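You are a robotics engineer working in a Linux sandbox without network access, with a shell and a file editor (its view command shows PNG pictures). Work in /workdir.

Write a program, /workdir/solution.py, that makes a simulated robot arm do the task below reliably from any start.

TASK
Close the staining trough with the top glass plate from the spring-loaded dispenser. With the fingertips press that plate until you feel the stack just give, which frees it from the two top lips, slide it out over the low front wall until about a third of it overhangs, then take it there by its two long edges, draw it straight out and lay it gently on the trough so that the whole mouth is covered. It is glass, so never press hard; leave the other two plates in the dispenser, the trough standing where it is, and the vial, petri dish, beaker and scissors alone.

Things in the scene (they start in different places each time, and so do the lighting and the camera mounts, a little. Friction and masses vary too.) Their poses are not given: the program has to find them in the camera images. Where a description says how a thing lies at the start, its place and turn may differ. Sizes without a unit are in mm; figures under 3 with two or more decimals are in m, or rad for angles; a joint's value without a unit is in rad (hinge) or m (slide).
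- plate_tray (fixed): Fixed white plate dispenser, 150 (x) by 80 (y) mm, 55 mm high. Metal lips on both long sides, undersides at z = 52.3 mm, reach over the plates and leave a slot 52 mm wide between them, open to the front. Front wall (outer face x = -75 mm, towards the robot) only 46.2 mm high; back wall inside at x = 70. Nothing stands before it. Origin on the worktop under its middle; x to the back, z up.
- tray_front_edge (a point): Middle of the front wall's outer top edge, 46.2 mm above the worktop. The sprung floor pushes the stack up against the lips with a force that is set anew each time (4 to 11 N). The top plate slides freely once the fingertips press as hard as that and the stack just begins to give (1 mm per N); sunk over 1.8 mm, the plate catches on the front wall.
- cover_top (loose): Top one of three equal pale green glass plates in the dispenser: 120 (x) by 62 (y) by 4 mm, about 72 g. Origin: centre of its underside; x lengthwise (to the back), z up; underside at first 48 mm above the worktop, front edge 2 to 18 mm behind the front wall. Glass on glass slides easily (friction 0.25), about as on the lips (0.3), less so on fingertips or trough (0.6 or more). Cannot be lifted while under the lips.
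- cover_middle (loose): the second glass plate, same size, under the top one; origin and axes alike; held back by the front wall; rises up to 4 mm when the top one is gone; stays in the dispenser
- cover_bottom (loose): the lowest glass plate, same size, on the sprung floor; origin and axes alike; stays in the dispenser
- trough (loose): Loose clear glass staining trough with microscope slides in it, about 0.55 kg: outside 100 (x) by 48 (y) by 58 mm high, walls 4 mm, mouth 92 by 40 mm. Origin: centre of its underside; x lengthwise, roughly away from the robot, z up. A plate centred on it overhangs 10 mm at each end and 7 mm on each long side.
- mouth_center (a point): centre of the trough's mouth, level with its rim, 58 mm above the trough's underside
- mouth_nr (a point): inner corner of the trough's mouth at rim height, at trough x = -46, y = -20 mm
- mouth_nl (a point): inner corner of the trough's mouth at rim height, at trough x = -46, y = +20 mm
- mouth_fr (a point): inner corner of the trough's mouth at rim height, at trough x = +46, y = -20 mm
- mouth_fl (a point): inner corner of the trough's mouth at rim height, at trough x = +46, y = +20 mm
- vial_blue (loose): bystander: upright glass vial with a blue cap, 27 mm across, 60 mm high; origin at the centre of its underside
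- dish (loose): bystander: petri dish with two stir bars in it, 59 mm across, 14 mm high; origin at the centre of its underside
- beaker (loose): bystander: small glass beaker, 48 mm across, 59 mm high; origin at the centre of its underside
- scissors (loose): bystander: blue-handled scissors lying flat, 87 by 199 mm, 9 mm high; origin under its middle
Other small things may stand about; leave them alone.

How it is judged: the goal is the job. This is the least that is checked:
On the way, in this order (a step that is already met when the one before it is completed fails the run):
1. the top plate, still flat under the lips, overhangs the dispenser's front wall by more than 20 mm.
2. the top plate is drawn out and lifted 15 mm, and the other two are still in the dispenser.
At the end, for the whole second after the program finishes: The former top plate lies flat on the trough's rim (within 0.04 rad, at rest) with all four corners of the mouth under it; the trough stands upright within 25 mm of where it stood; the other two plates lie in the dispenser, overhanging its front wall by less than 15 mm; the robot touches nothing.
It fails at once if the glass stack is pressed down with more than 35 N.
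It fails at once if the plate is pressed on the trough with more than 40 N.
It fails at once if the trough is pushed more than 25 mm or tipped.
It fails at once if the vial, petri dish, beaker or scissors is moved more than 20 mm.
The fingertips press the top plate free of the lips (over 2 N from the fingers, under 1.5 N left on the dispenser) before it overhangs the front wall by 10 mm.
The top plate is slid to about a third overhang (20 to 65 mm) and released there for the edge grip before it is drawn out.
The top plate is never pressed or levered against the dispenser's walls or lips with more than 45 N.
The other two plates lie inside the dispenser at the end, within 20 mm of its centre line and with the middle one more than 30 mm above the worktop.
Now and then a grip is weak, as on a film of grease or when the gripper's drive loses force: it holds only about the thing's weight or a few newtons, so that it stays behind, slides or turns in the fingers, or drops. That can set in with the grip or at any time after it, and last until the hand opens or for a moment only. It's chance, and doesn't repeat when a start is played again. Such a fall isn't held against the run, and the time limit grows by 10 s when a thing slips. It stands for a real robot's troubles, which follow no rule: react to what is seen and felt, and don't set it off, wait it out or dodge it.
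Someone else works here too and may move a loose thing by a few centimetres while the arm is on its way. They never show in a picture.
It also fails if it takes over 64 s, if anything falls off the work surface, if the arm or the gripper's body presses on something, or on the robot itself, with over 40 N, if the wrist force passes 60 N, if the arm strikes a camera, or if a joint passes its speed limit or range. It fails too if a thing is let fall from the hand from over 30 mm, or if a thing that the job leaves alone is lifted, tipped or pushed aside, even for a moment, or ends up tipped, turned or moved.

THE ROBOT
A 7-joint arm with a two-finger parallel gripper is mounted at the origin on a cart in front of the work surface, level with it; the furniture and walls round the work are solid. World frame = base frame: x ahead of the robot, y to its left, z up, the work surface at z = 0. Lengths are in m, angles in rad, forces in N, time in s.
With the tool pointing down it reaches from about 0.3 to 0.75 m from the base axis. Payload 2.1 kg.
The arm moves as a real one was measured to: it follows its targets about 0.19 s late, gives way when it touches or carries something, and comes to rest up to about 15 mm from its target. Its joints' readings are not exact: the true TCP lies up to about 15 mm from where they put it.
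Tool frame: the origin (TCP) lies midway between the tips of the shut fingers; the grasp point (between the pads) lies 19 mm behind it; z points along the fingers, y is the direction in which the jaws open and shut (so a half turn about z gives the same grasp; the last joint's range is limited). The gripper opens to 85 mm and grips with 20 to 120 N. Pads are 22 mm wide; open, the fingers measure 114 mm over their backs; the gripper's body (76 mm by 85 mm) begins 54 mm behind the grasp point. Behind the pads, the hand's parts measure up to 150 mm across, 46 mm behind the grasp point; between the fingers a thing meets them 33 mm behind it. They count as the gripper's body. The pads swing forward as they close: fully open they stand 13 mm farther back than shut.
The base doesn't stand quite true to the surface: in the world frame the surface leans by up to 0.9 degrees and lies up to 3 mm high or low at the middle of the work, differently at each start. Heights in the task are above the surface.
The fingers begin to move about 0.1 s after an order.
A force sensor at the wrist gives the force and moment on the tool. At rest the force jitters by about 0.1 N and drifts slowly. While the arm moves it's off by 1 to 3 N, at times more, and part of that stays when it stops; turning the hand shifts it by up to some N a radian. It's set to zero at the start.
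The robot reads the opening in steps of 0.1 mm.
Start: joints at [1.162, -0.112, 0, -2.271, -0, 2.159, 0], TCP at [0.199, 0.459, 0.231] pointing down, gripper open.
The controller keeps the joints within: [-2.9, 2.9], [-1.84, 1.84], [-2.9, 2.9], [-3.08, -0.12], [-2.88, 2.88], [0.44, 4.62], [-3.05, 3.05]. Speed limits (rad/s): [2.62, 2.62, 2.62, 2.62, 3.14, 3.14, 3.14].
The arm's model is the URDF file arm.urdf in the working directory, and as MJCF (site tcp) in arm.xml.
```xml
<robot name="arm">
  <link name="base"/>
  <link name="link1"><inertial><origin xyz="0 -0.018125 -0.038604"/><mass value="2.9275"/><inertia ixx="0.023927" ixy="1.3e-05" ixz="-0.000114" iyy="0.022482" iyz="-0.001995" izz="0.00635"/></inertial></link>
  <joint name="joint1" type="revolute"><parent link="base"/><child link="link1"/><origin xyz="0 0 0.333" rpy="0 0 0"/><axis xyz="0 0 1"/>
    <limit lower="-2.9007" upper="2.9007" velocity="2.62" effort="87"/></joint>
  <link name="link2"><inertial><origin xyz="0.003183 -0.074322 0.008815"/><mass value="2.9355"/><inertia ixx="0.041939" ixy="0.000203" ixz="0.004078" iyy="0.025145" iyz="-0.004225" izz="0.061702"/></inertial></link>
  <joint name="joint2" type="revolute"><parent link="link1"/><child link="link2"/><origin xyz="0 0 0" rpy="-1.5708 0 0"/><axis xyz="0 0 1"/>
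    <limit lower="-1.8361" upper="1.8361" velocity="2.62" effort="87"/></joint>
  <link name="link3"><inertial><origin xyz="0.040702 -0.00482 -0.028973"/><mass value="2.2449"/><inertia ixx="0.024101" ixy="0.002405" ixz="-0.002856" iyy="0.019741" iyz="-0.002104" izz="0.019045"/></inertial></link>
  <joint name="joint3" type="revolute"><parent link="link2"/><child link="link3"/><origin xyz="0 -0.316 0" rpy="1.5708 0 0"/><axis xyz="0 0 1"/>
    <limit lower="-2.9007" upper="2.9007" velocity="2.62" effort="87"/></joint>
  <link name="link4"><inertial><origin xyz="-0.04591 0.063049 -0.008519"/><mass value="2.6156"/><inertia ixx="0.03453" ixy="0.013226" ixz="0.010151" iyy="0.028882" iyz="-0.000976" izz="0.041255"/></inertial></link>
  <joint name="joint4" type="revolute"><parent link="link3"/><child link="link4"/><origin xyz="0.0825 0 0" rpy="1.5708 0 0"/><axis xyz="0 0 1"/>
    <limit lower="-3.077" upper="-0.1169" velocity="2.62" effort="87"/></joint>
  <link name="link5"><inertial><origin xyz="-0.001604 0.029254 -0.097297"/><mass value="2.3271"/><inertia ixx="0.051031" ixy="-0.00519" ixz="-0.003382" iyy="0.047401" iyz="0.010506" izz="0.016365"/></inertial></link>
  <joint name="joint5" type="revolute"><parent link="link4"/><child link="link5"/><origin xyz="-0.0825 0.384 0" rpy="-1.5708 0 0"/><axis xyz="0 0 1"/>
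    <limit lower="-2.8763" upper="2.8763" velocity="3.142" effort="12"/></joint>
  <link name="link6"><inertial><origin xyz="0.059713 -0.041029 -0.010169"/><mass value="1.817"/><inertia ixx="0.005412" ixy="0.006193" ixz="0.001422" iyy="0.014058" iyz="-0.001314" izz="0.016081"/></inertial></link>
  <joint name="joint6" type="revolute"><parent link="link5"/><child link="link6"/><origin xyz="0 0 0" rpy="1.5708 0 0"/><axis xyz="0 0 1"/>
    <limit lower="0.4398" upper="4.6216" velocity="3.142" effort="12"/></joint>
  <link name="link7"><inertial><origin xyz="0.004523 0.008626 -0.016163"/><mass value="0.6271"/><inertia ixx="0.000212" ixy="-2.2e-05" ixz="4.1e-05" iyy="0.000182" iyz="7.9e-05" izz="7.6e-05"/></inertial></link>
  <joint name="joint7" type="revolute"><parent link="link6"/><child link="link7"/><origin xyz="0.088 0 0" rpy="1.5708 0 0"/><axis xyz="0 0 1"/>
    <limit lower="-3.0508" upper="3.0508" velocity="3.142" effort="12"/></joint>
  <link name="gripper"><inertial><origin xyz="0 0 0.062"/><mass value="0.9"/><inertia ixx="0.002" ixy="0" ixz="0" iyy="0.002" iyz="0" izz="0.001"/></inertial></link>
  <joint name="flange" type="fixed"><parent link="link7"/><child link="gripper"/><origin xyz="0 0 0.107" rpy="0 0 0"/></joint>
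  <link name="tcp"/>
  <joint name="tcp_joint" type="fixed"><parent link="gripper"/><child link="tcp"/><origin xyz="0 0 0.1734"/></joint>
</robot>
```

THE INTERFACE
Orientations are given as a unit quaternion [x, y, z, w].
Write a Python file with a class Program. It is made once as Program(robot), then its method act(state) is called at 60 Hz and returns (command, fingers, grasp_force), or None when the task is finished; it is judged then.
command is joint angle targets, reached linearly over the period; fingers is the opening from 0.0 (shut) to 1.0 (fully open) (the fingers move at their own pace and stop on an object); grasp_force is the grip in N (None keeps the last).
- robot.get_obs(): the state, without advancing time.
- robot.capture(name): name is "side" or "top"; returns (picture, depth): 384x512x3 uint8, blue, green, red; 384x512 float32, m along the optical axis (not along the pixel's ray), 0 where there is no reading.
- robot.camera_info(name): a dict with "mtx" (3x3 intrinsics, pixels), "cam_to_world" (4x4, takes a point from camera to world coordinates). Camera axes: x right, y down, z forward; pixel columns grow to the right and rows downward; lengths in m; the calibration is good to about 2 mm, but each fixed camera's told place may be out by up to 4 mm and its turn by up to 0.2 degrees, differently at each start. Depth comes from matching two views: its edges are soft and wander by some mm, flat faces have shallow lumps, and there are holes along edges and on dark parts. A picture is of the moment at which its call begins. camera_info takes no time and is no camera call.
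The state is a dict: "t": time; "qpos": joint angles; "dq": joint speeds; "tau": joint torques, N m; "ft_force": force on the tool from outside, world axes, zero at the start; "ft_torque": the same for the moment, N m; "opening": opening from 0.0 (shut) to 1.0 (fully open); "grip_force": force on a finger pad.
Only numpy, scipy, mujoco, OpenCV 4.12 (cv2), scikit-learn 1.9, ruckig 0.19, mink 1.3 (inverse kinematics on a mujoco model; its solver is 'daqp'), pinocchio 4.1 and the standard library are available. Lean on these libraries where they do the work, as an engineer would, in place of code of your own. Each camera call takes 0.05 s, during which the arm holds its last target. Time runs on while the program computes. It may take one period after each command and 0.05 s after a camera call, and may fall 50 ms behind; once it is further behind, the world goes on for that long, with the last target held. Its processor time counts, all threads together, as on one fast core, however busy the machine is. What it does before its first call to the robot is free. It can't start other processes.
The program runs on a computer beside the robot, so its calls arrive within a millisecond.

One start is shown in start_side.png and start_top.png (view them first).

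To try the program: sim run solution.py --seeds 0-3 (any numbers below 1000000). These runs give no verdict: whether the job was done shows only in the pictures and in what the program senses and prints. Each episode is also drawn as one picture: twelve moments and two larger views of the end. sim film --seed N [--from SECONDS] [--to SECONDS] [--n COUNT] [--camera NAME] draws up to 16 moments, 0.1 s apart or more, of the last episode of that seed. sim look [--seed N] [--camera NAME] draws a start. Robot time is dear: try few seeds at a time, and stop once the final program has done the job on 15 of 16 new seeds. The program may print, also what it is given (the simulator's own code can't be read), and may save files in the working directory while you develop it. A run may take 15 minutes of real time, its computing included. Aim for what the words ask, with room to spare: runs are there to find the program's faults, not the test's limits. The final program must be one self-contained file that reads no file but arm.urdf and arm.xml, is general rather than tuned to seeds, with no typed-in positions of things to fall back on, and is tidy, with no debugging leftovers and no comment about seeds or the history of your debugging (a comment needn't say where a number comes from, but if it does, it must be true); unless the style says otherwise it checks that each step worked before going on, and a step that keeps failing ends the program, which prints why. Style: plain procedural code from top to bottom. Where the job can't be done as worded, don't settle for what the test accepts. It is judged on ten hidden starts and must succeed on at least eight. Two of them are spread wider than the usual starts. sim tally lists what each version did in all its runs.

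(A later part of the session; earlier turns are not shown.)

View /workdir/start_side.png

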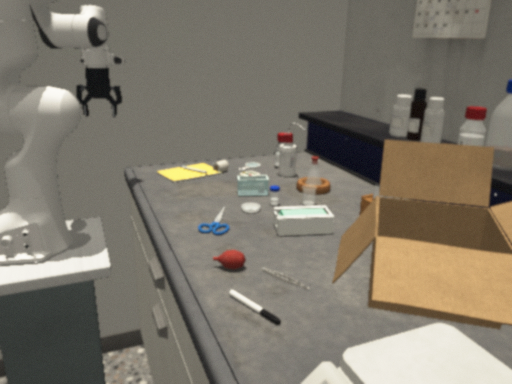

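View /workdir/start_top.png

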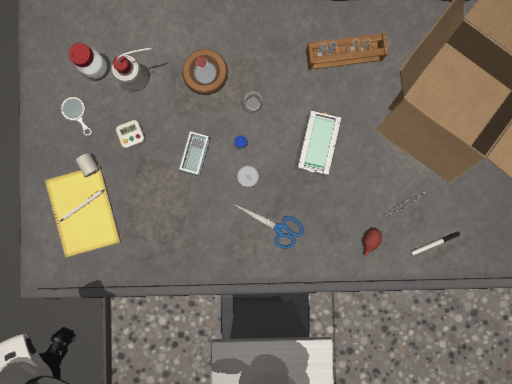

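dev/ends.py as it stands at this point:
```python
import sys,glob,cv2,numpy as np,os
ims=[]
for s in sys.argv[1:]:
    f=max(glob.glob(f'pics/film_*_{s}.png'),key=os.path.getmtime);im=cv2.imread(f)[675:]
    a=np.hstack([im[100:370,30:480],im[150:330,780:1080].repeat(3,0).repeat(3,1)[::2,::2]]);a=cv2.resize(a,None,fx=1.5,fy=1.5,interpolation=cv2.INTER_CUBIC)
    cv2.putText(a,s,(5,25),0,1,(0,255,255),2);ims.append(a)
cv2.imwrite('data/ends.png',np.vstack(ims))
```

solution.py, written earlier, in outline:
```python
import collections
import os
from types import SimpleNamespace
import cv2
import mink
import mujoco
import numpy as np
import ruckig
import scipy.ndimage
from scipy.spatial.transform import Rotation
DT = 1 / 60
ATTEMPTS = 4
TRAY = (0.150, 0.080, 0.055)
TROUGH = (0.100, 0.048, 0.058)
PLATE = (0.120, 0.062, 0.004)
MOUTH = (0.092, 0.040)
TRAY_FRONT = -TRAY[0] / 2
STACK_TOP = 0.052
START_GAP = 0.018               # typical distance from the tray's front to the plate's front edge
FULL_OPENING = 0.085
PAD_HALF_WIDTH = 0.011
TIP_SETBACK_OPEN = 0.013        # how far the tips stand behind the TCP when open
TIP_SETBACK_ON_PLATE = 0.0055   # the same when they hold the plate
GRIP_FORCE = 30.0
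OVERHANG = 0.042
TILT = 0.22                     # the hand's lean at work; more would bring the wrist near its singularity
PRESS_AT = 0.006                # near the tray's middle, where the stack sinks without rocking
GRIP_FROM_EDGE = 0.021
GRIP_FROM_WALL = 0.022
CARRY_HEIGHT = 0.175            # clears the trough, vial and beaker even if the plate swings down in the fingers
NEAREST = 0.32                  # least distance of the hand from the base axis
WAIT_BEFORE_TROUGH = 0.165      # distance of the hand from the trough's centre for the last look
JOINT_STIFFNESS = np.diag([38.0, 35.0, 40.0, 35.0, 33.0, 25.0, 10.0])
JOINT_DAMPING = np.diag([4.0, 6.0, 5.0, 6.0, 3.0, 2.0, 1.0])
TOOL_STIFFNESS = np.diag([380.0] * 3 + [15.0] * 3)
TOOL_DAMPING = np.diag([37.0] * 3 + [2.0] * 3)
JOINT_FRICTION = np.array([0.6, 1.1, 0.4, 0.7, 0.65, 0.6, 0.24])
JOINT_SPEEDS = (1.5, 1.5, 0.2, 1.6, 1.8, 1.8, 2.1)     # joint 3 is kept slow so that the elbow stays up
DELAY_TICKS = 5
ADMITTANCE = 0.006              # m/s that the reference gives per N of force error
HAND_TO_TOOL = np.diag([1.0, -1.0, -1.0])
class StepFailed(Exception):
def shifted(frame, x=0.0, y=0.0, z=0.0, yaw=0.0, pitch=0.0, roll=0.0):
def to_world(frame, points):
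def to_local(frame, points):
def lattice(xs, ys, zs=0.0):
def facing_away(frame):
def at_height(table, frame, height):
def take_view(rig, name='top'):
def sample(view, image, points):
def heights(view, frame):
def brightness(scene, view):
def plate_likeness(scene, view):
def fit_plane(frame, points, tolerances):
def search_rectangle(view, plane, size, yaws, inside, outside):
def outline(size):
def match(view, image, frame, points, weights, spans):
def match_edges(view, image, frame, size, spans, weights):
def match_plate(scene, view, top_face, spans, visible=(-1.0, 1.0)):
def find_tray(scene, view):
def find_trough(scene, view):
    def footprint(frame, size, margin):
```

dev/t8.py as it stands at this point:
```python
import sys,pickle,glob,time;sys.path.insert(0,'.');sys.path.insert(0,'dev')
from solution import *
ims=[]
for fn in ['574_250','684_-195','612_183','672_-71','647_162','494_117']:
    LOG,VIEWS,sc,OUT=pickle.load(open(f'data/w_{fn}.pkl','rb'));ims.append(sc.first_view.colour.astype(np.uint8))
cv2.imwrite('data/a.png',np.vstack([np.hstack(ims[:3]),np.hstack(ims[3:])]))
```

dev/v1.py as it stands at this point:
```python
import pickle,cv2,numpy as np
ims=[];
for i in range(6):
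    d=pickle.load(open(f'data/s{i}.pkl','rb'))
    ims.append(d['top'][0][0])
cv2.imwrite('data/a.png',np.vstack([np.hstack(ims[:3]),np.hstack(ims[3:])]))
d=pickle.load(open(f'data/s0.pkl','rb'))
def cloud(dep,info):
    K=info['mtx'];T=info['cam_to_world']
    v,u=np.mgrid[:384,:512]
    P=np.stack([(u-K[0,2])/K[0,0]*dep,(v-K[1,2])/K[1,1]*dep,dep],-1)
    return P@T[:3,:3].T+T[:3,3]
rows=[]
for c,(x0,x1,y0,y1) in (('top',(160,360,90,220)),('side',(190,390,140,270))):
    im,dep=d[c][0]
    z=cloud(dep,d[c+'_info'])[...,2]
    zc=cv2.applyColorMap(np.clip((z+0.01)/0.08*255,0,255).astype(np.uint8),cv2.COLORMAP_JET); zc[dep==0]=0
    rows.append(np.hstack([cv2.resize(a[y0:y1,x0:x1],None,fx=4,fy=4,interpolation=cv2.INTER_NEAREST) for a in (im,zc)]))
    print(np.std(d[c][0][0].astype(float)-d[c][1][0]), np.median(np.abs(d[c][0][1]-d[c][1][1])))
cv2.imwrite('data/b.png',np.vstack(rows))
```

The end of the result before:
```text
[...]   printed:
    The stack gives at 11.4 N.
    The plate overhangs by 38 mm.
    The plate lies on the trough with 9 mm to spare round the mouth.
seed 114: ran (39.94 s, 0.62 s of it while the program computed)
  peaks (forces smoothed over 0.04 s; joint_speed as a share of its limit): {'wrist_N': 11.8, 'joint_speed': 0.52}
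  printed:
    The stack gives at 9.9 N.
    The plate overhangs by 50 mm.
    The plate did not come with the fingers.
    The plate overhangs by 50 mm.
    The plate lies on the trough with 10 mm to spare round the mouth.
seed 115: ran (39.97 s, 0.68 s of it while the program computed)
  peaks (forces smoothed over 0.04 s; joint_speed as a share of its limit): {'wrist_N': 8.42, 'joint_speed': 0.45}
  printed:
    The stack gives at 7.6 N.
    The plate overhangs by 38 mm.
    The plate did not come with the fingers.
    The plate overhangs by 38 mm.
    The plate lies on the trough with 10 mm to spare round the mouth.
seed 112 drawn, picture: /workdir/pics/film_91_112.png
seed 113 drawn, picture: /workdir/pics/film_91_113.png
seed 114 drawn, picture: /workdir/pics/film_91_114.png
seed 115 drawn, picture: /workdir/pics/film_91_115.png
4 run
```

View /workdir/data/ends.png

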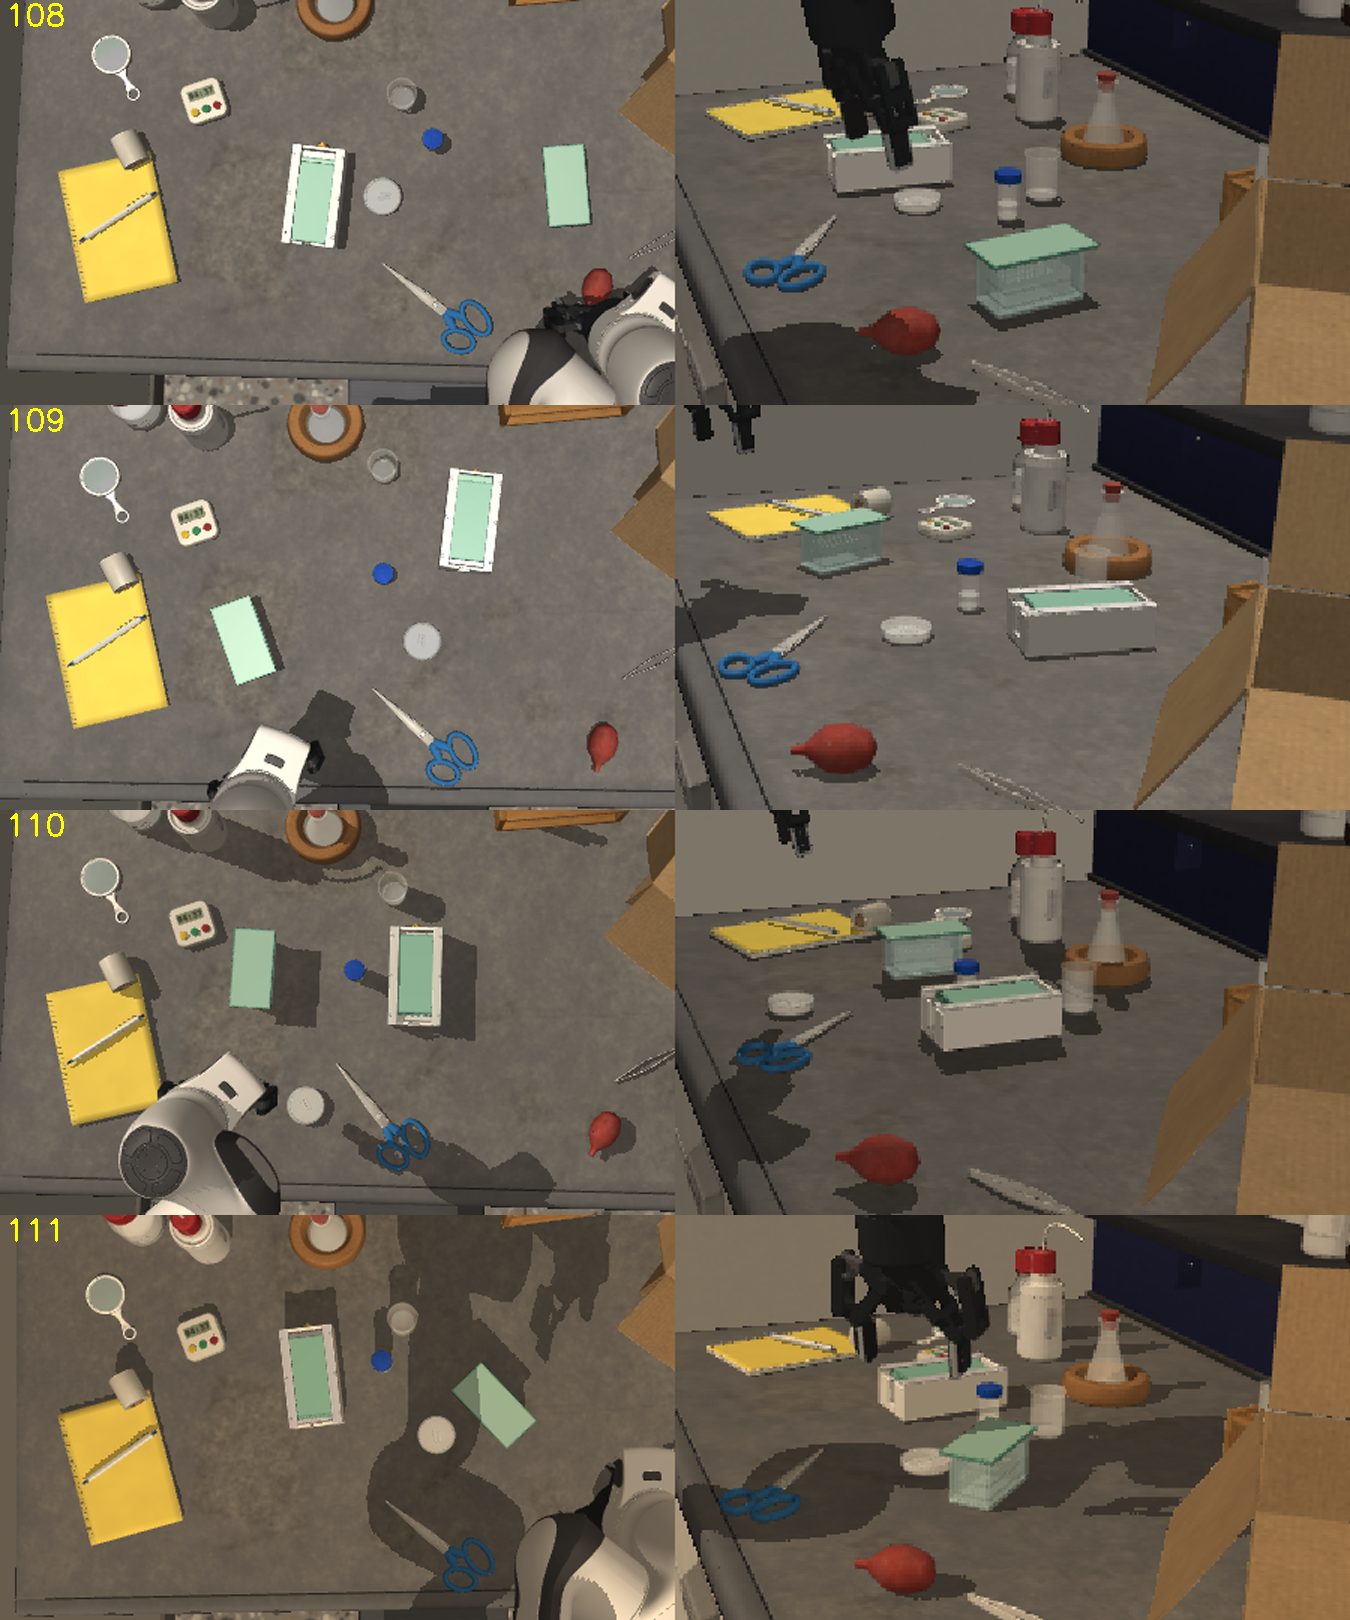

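```bash
cd /workdir && python dev/ends.py 112 113 114 115; sim tally; md5sum solution.py; sim film --seed 114 --from 16 --to 26 --n 12 --camera side
```

View /workdir/data/ends.png

```text
version 1, dev/cap.py: 6 runs, on seeds 0-5; peak wrist force 0 N, highest fall 0 mm, largest shift of a thing to be left alone 0 mm
version 2, dev/ex1.py: 1 runs, on seeds 1; peak wrist force 16 N, highest fall 0 mm, largest shift of a thing to be left alone 0 mm
version 3, dev/ex2.py: 3 runs, on seeds 0,2,4; peak wrist force 11 N, highest fall 0 mm, largest shift of a thing to be left alone 0 mm
version 4, dev/w.py: 2 runs, on seeds 0,3; peak wrist force 11 N, highest fall 0 mm, largest shift of a thing to be left alone 0 mm
version 5, dev/ex3.py: 1 runs, on seeds 3; peak wrist force 15 N, highest fall 0 mm, largest shift of a thing to be left alone 0 mm
version 6, dev/w.py: 16 runs, on seeds 1-2,4-11,19,24-25,28,30; peak wrist force 13 N, highest fall 1 mm, largest shift of a thing to be left alone 0 mm
version 7, dev/e1.py: 4 runs, on seeds 0-3; peak wrist force 11 N, highest fall 61 mm, largest shift of a thing to be left alone 11 mm
version 8, dev/e1.py: 4 runs, on seeds 0-3; peak wrist force 12 N, highest fall 74 mm, largest shift of a thing to be left alone 149 mm
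version 9, dev/e1.py: 8 runs, on seeds 0,2,4-5; peak wrist force 29 N, highest fall 96 mm, largest shift of a thing to be left alone 22 mm
version 10, dev/cap.py: 30 runs, on seeds 11-40; peak wrist force 0 N, highest fall 0 mm, largest shift of a thing to be left alone 0 mm
version 11, solution.py as it stands: 16 runs, on seeds 100-115; peak wrist force 13 N, highest fall 0 mm, largest shift of a thing to be left alone 34 mm
d53006a5281bf985b7d2bd727e2a7ef7  solution.py
picture: /workdir/pics/part_8_114.png
```

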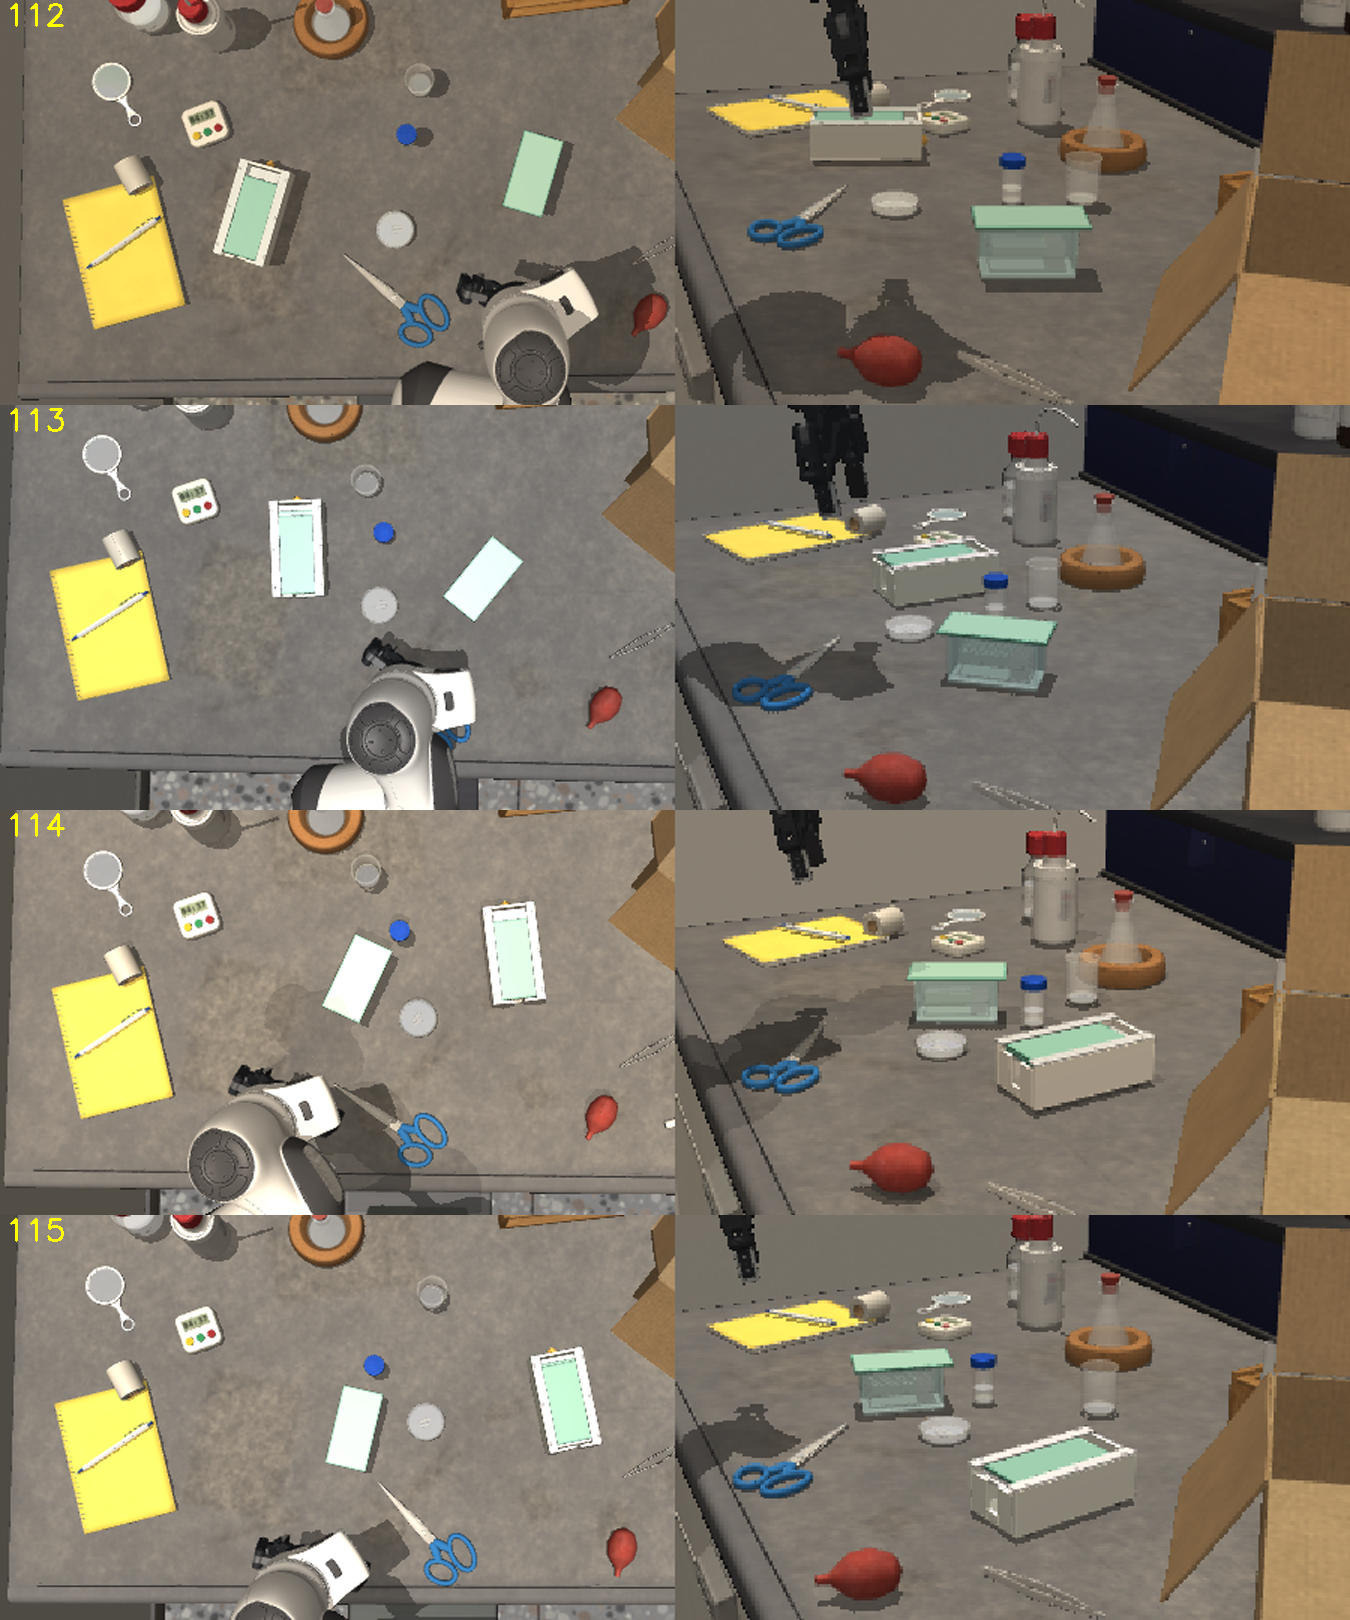

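```bash
cd /workdir && for s in $(seq 100 115); do sim film --seed $s --from 0 --to 100 --n 2 --camera top; done; ls -t pics | head -3; python -c "
import cv2,glob;print(cv2.imread(glob.glob('pics/part_*_115.png')[0]).shape)"
```

```text
picture: /workdir/pics/part_9_100.png
picture: /workdir/pics/part_10_101.png
picture: /workdir/pics/part_11_102.png
picture: /workdir/pics/part_12_103.png
picture: /workdir/pics/part_13_104.png
picture: /workdir/pics/part_14_105.png
picture: /workdir/pics/part_15_106.png
picture: /workdir/pics/part_16_107.png
picture: /workdir/pics/part_17_108.png
picture: /workdir/pics/part_18_109.png
picture: /workdir/pics/part_19_110.png
picture: /workdir/pics/part_20_111.png
picture: /workdir/pics/part_21_112.png
picture: /workdir/pics/part_22_113.png
picture: /workdir/pics/part_23_114.png
picture: /workdir/pics/part_24_115.png
part_24_115.png
part_23_114.png
part_22_113.png
(450, 1200, 3)
```

```bash
cd /workdir && python - <<'E'
import cv2,glob,numpy as np
T=[]
for s in range(100,116):
    im=cv2.imread(glob.glob(f'pics/part_*_{s}.png')[0]);a,b=im[:,:600],im[:,600:]
    g=lambda x:cv2.cvtColor(x,cv2.COLOR_BGR2GRAY)
    d=np.dstack([g(b),g(b),g(a)])[40:380,40:560].copy();cv2.putText(d,str(s),(5,25),0,1,(0,255,255),2);T.append(d)
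cv2.imwrite('data/a.png',np.vstack([np.hstack(T[i:i+3]) for i in (0,3,6)]))
T.append(T[0]*0);T.append(T[0]*0)
cv2.imwrite('data/b.png',np.vstack([np.hstack(T[i:i+3]) for i in (9,12,15)]))
E
```

View /workdir/data/a.png

View /workdir/data/b.png

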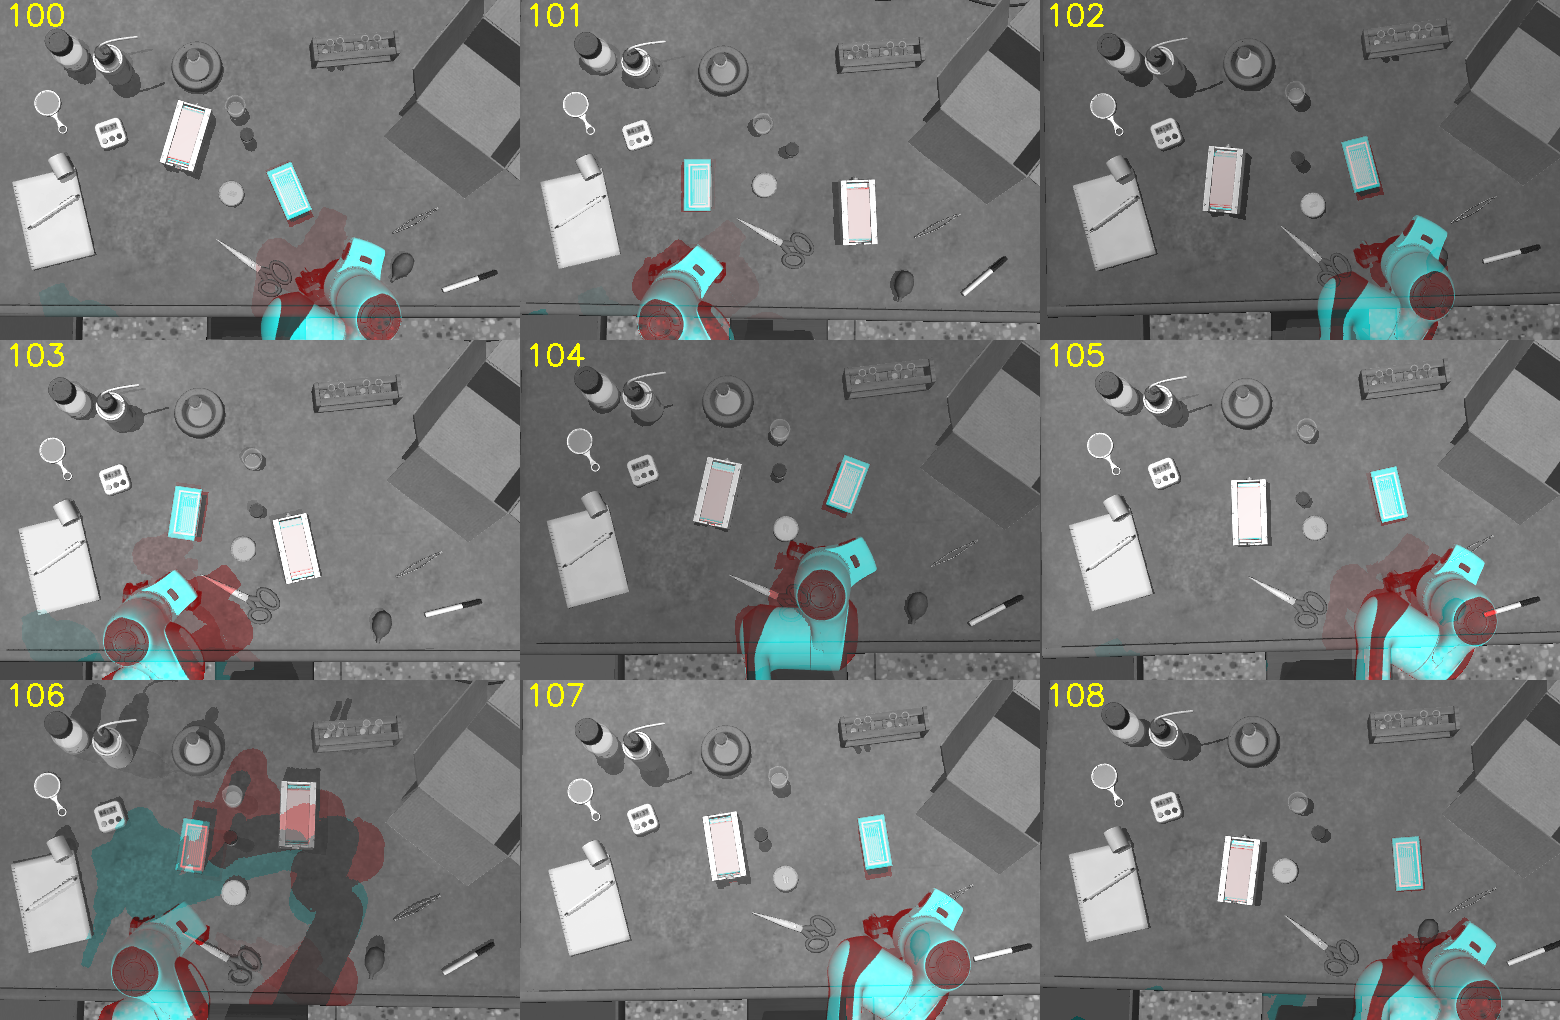

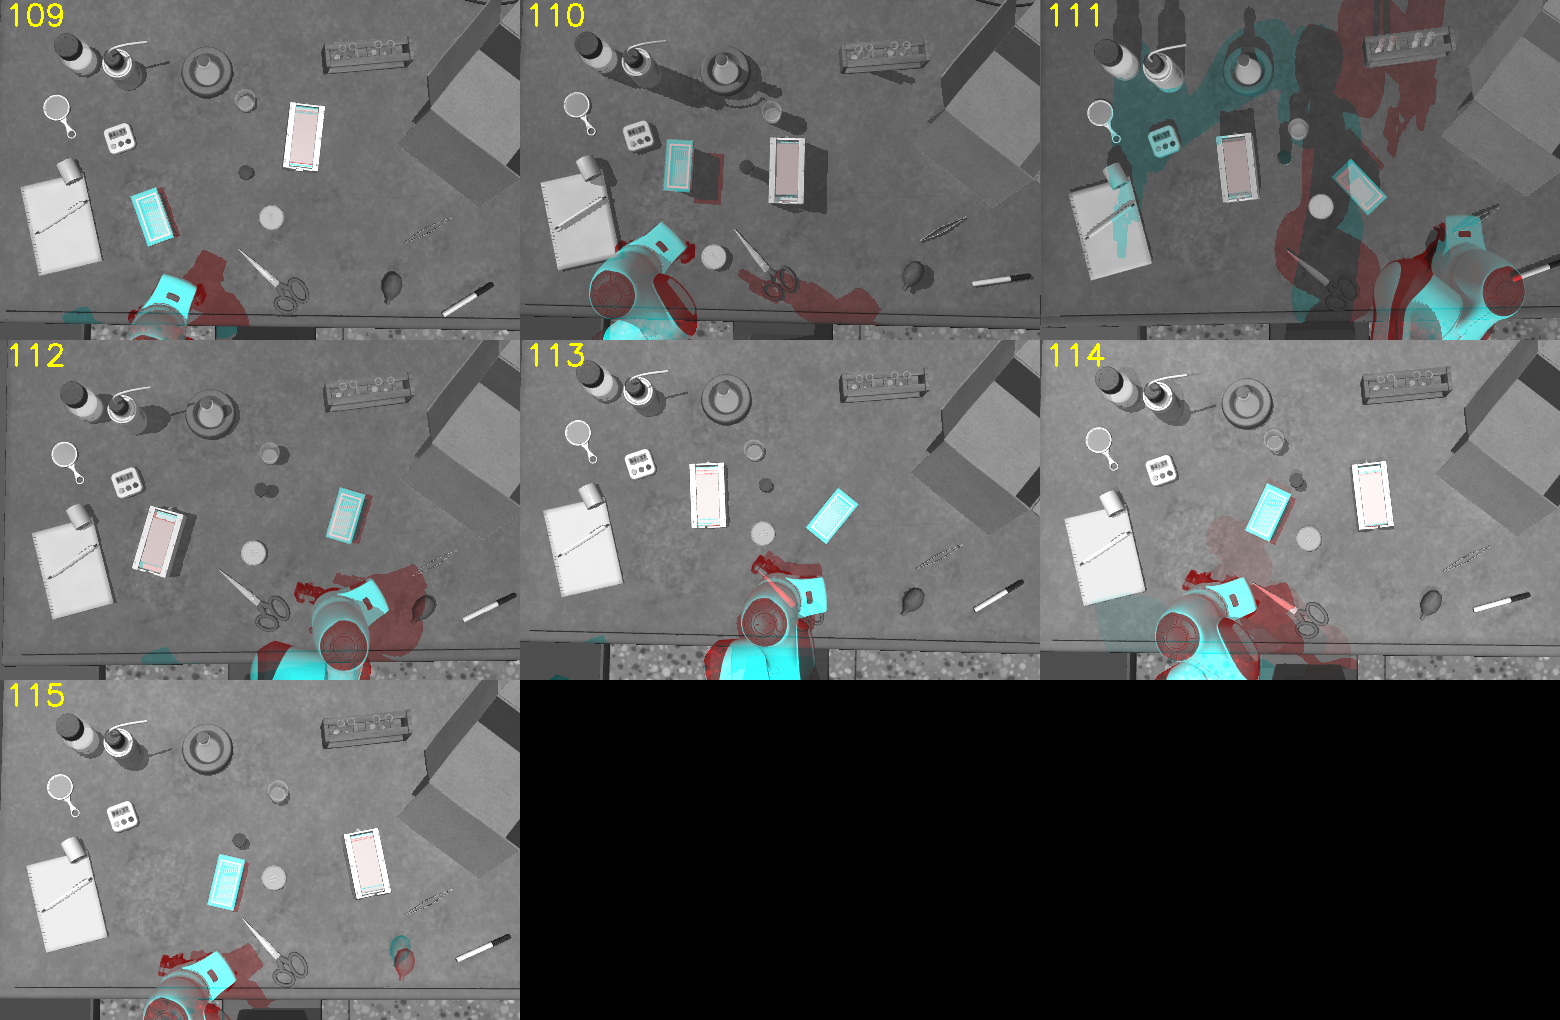

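```bash
cd /workdir && sim film --seed 115 --from 13 --to 30 --n 16 --camera side; sim look --seed 115 --camera top
```

View /workdir/pics/part_25_115.png

```text
picture: /workdir/pics/part_25_115.png
picture: /workdir/pics/look_1.png
```

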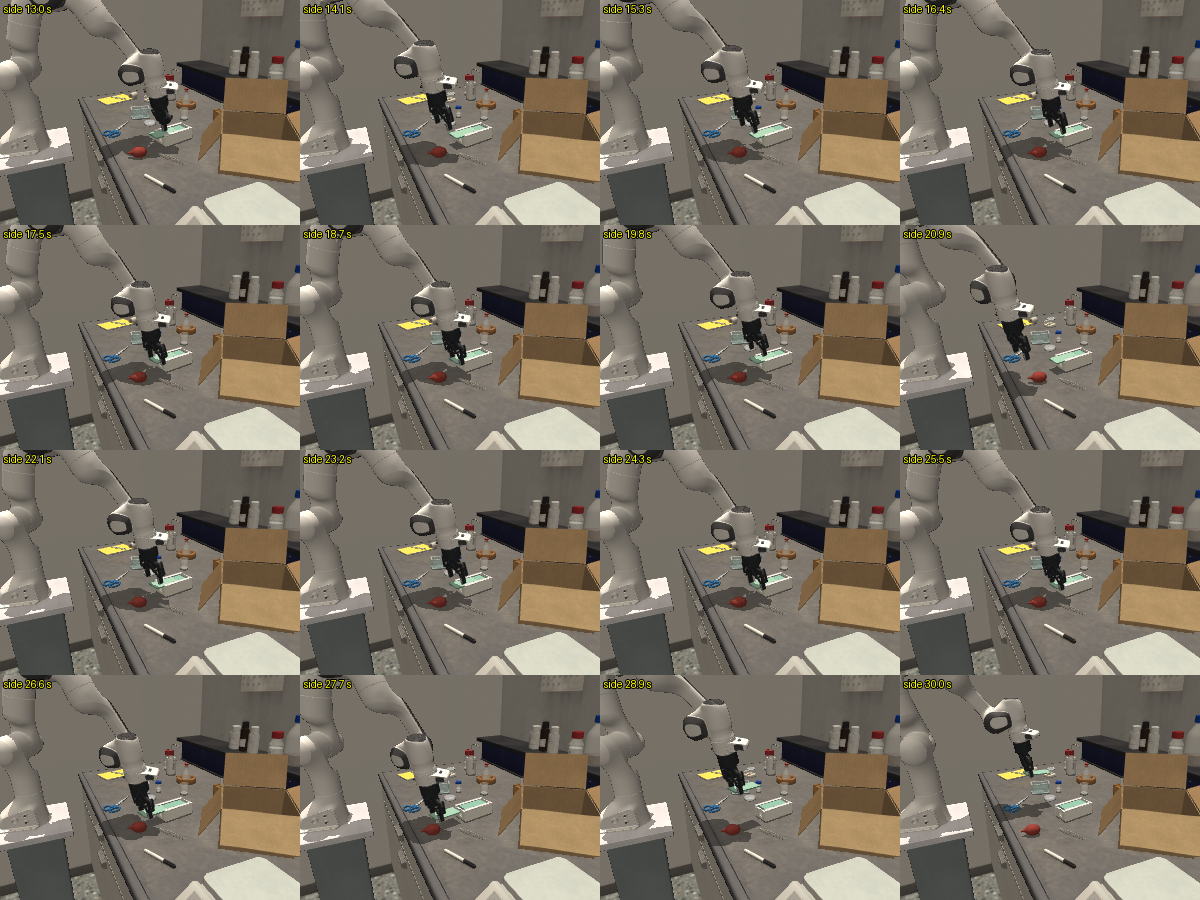

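```bash
cd /workdir && cat dev/t9.py | head -30; ls data/st | head -3; python - <<'E'
import cv2,glob,numpy as np,subprocess
T=[]
for s in (102,104,105,107,108,111,113,114,115):
    f=subprocess.run(f'sim film --seed {s} --from 0 --to 100 --n 2 --camera side',shell=True,capture_output=True,text=True).stdout.split()[-1]
    im=cv2.imread(f);a,b=im[:,:600],im[:,600:]
    g=lambda x:cv2.cvtColor(x,cv2.COLOR_BGR2GRAY)
    d=cv2.resize(np.dstack([g(b),g(b),g(a)])[170:400,160:420],None,fx=2,fy=2);cv2.putText(d,str(s),(5,25),0,1,(0,255,255),2);T.append(d)
cv2.imwrite('data/a.png',np.vstack([np.hstack(T[i:i+3]) for i in (0,3,6)]))
E
```

View /workdir/data/a.png

```text
import sys,pickle,glob,time;sys.path.insert(0,'.');sys.path.insert(0,'dev')
from solution import *
import solution as S
np.set_printoptions(precision=0,suppress=True,linewidth=200)
class R:
    def __init__(s,fr,info): s.fr=fr;s.info=info;s.i=0
    def capture(s,n): s.i+=1;return s.fr[s.i%len(s.fr)]
    def camera_info(s,n): return s.info
for n in('match','search_rectangle'):
    def w(*a,f=getattr(S,n),n=n):
        r=f(*a);print(n[0],'%.2f'%r[1],end=' ');return r
    setattr(S,n,w)
ims=[];hs=[]
for i in range(11,41):
    d=pickle.load(open(f'data/st/s{i}.pkl','rb'));print(i,end=' ');t=time.time()
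    try: sc=survey(SimpleNamespace(robot=R(d['top'],d['top_info'])))
    except StepFailed as e: print(e);ims.append(d['top'][0][0][70:270,110:410].copy());hs.append(ims[-1]);continue
    print(pose_vector(sc.tray)[[0,1,3]]*1e3,pose_vector(sc.trough)[[0,1,3]]*1e3,'%.2f'%(time.time()-t))
    v=sc.first_view;im=v.colour.astype(np.uint8);h=cv2.applyColorMap(np.clip(heights(v,sc.table)/.07*255,0,255).astype(np.uint8),2)
    for F,z in((sc.tray,TRAY),(sc.trough,TROUGH)):
        p=to_local(v.camera,to_world(F,np.array([[.55,.6,1],[.55,-.6,1],[-.55,-.6,1],[-.55,.6,1]])*z))@v.mtx.T
        cv2.polylines(im,[(p[:,:2]/p[:,2:]*16).astype(np.int32)],True,(0,0,255) if z is TRAY else (0,255,0),1,16,4)
    ims.append(im[70:270,110:410].copy());hs.append(h[70:270,110:410].copy());cv2.putText(ims[-1],str(i),(2,14),0,.5,(0,255,255))
for n,a in(('a',ims),('b',hs)):cv2.imwrite(f'data/{n}.png',np.vstack([np.hstack(a[i:i+5]) for i in range(0,30,5)]))
s11.pkl
s12.pkl
s13.pkl
```

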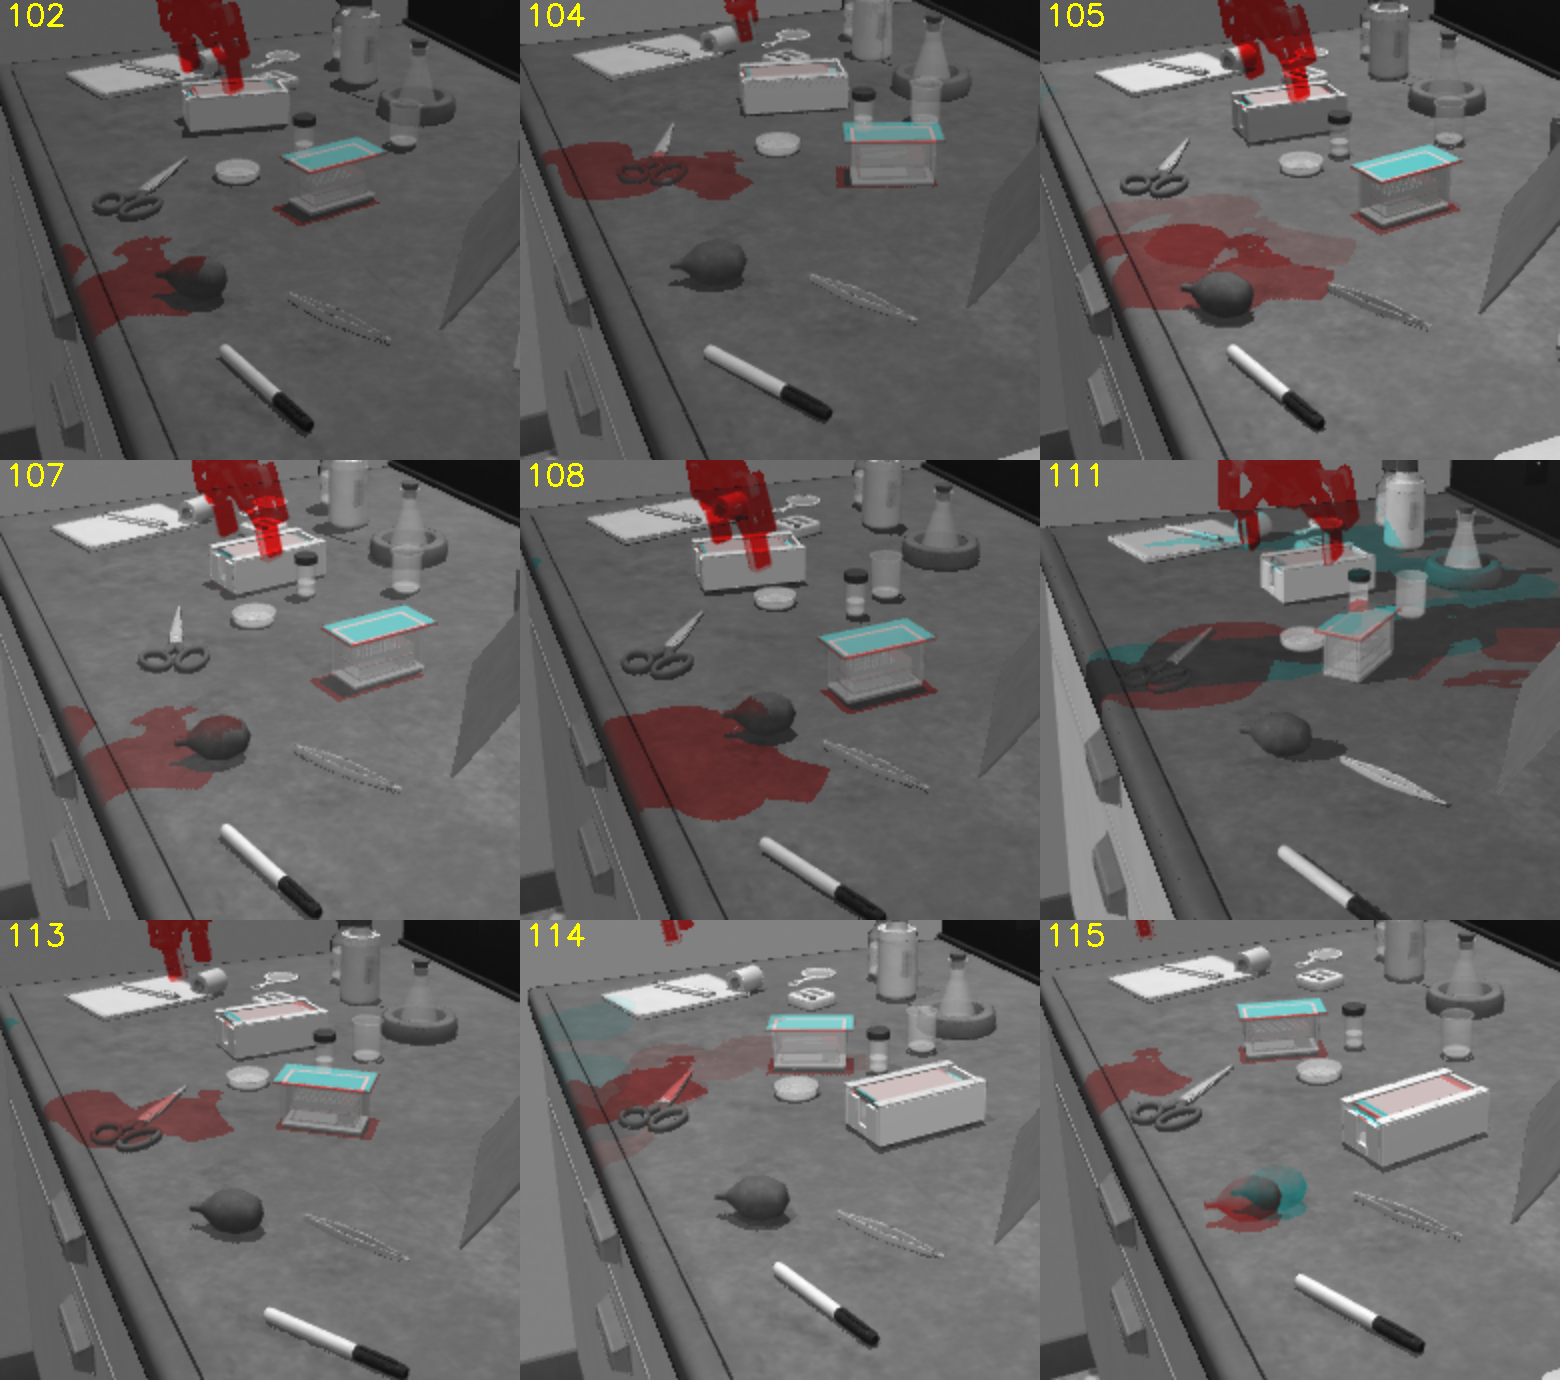

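```bash
cd /workdir && cat > dev/t12.py <<'E'
import sys,pickle,glob;sys.path.insert(0,'.')
from solution import *
class R:
    def __init__(s,fr,info): s.fr=fr;s.info=info;s.i=0
    def capture(s,n): s.i+=1;return s.fr[s.i%len(s.fr)]
    def camera_info(s,n): return s.info
for i in range(11,41):
    d=pickle.load(open(f'data/st/s{i}.pkl','rb'))
    sc=survey(SimpleNamespace(robot=R(d['top'],d['top_info'])));v=sc.first_view
    p=to_local(sc.tray,v.points.reshape(-1,3));p=p[np.isfinite(p).all(1)]
    m=(p[:,0]<-.095)&(p[:,0]>-.205)&(abs(p[:,1])<.052)
    w=to_world(sc.tray,p);b=(w[:,0]>.3)&(w[:,0]<.46)&(w[:,1]<-.17)&(w[:,1]>-.36)
    print(i,np.round(sc.tray[:2,3],2),'path top %.0f mm'%(1e3*np.sort(p[m,2])[-5]),'bulb top %.0f'%(1e3*np.sort(p[b,2])[-10]))
E
python dev/t12.py
```

```text
11 [0.49 0.12] path top 6 mm bulb top 44
12 [ 0.68 -0.12] path top 7 mm bulb top 45
13 [ 0.53 -0.07] path top 10 mm bulb top 44
14 [ 0.68 -0.17] path top 7 mm bulb top 43
15 [0.61 0.11] path top 7 mm bulb top 46
16 [ 0.52 -0.05] path top 11 mm bulb top 46
17 [0.57 0.14] path top 7 mm bulb top 45
18 [ 0.71 -0.07] path top 17 mm bulb top 44
19 [ 0.52 -0.1 ] path top 10 mm bulb top 45
20 [ 0.59 -0.14] path top 7 mm bulb top 43
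21 [0.67 0.19] path top 7 mm bulb top 44
22 [ 0.57 -0.05] path top 11 mm bulb top 44
23 [0.62 0.12] path top 7 mm bulb top 43
24 [ 0.56 -0.02] path top 10 mm bulb top 44
25 [0.63 0.07] path top 9 mm bulb top 47
26 [0.58 0.25] path top 6 mm bulb top 45
27 [ 0.58 -0.19] path top 5 mm bulb top 47
28 [0.55 0.28] path top 7 mm bulb top 43
29 [0.62 0.24] path top 7 mm bulb top 44
30 [0.57 0.11] path top 7 mm bulb top 44
31 [ 0.55 -0.04] path top 12 mm bulb top 45
32 [ 0.67 -0.14] path top 7 mm bulb top 44
33 [ 0.65 -0.1 ] path top 7 mm bulb top 46
34 [0.62 0.15] path top 6 mm bulb top 44
35 [ 0.62 -0.07] path top 6 mm bulb top 45
36 [0.62 0.11] path top 7 mm bulb top 44
37 [ 0.52 -0.16] path top 7 mm bulb top 49
38 [0.69 0.08] path top 17 mm bulb top 42
39 [ 0.69 -0.17] path top 5 mm bulb top 45
40 [ 0.6  -0.15] path top 9 mm bulb top 45
```

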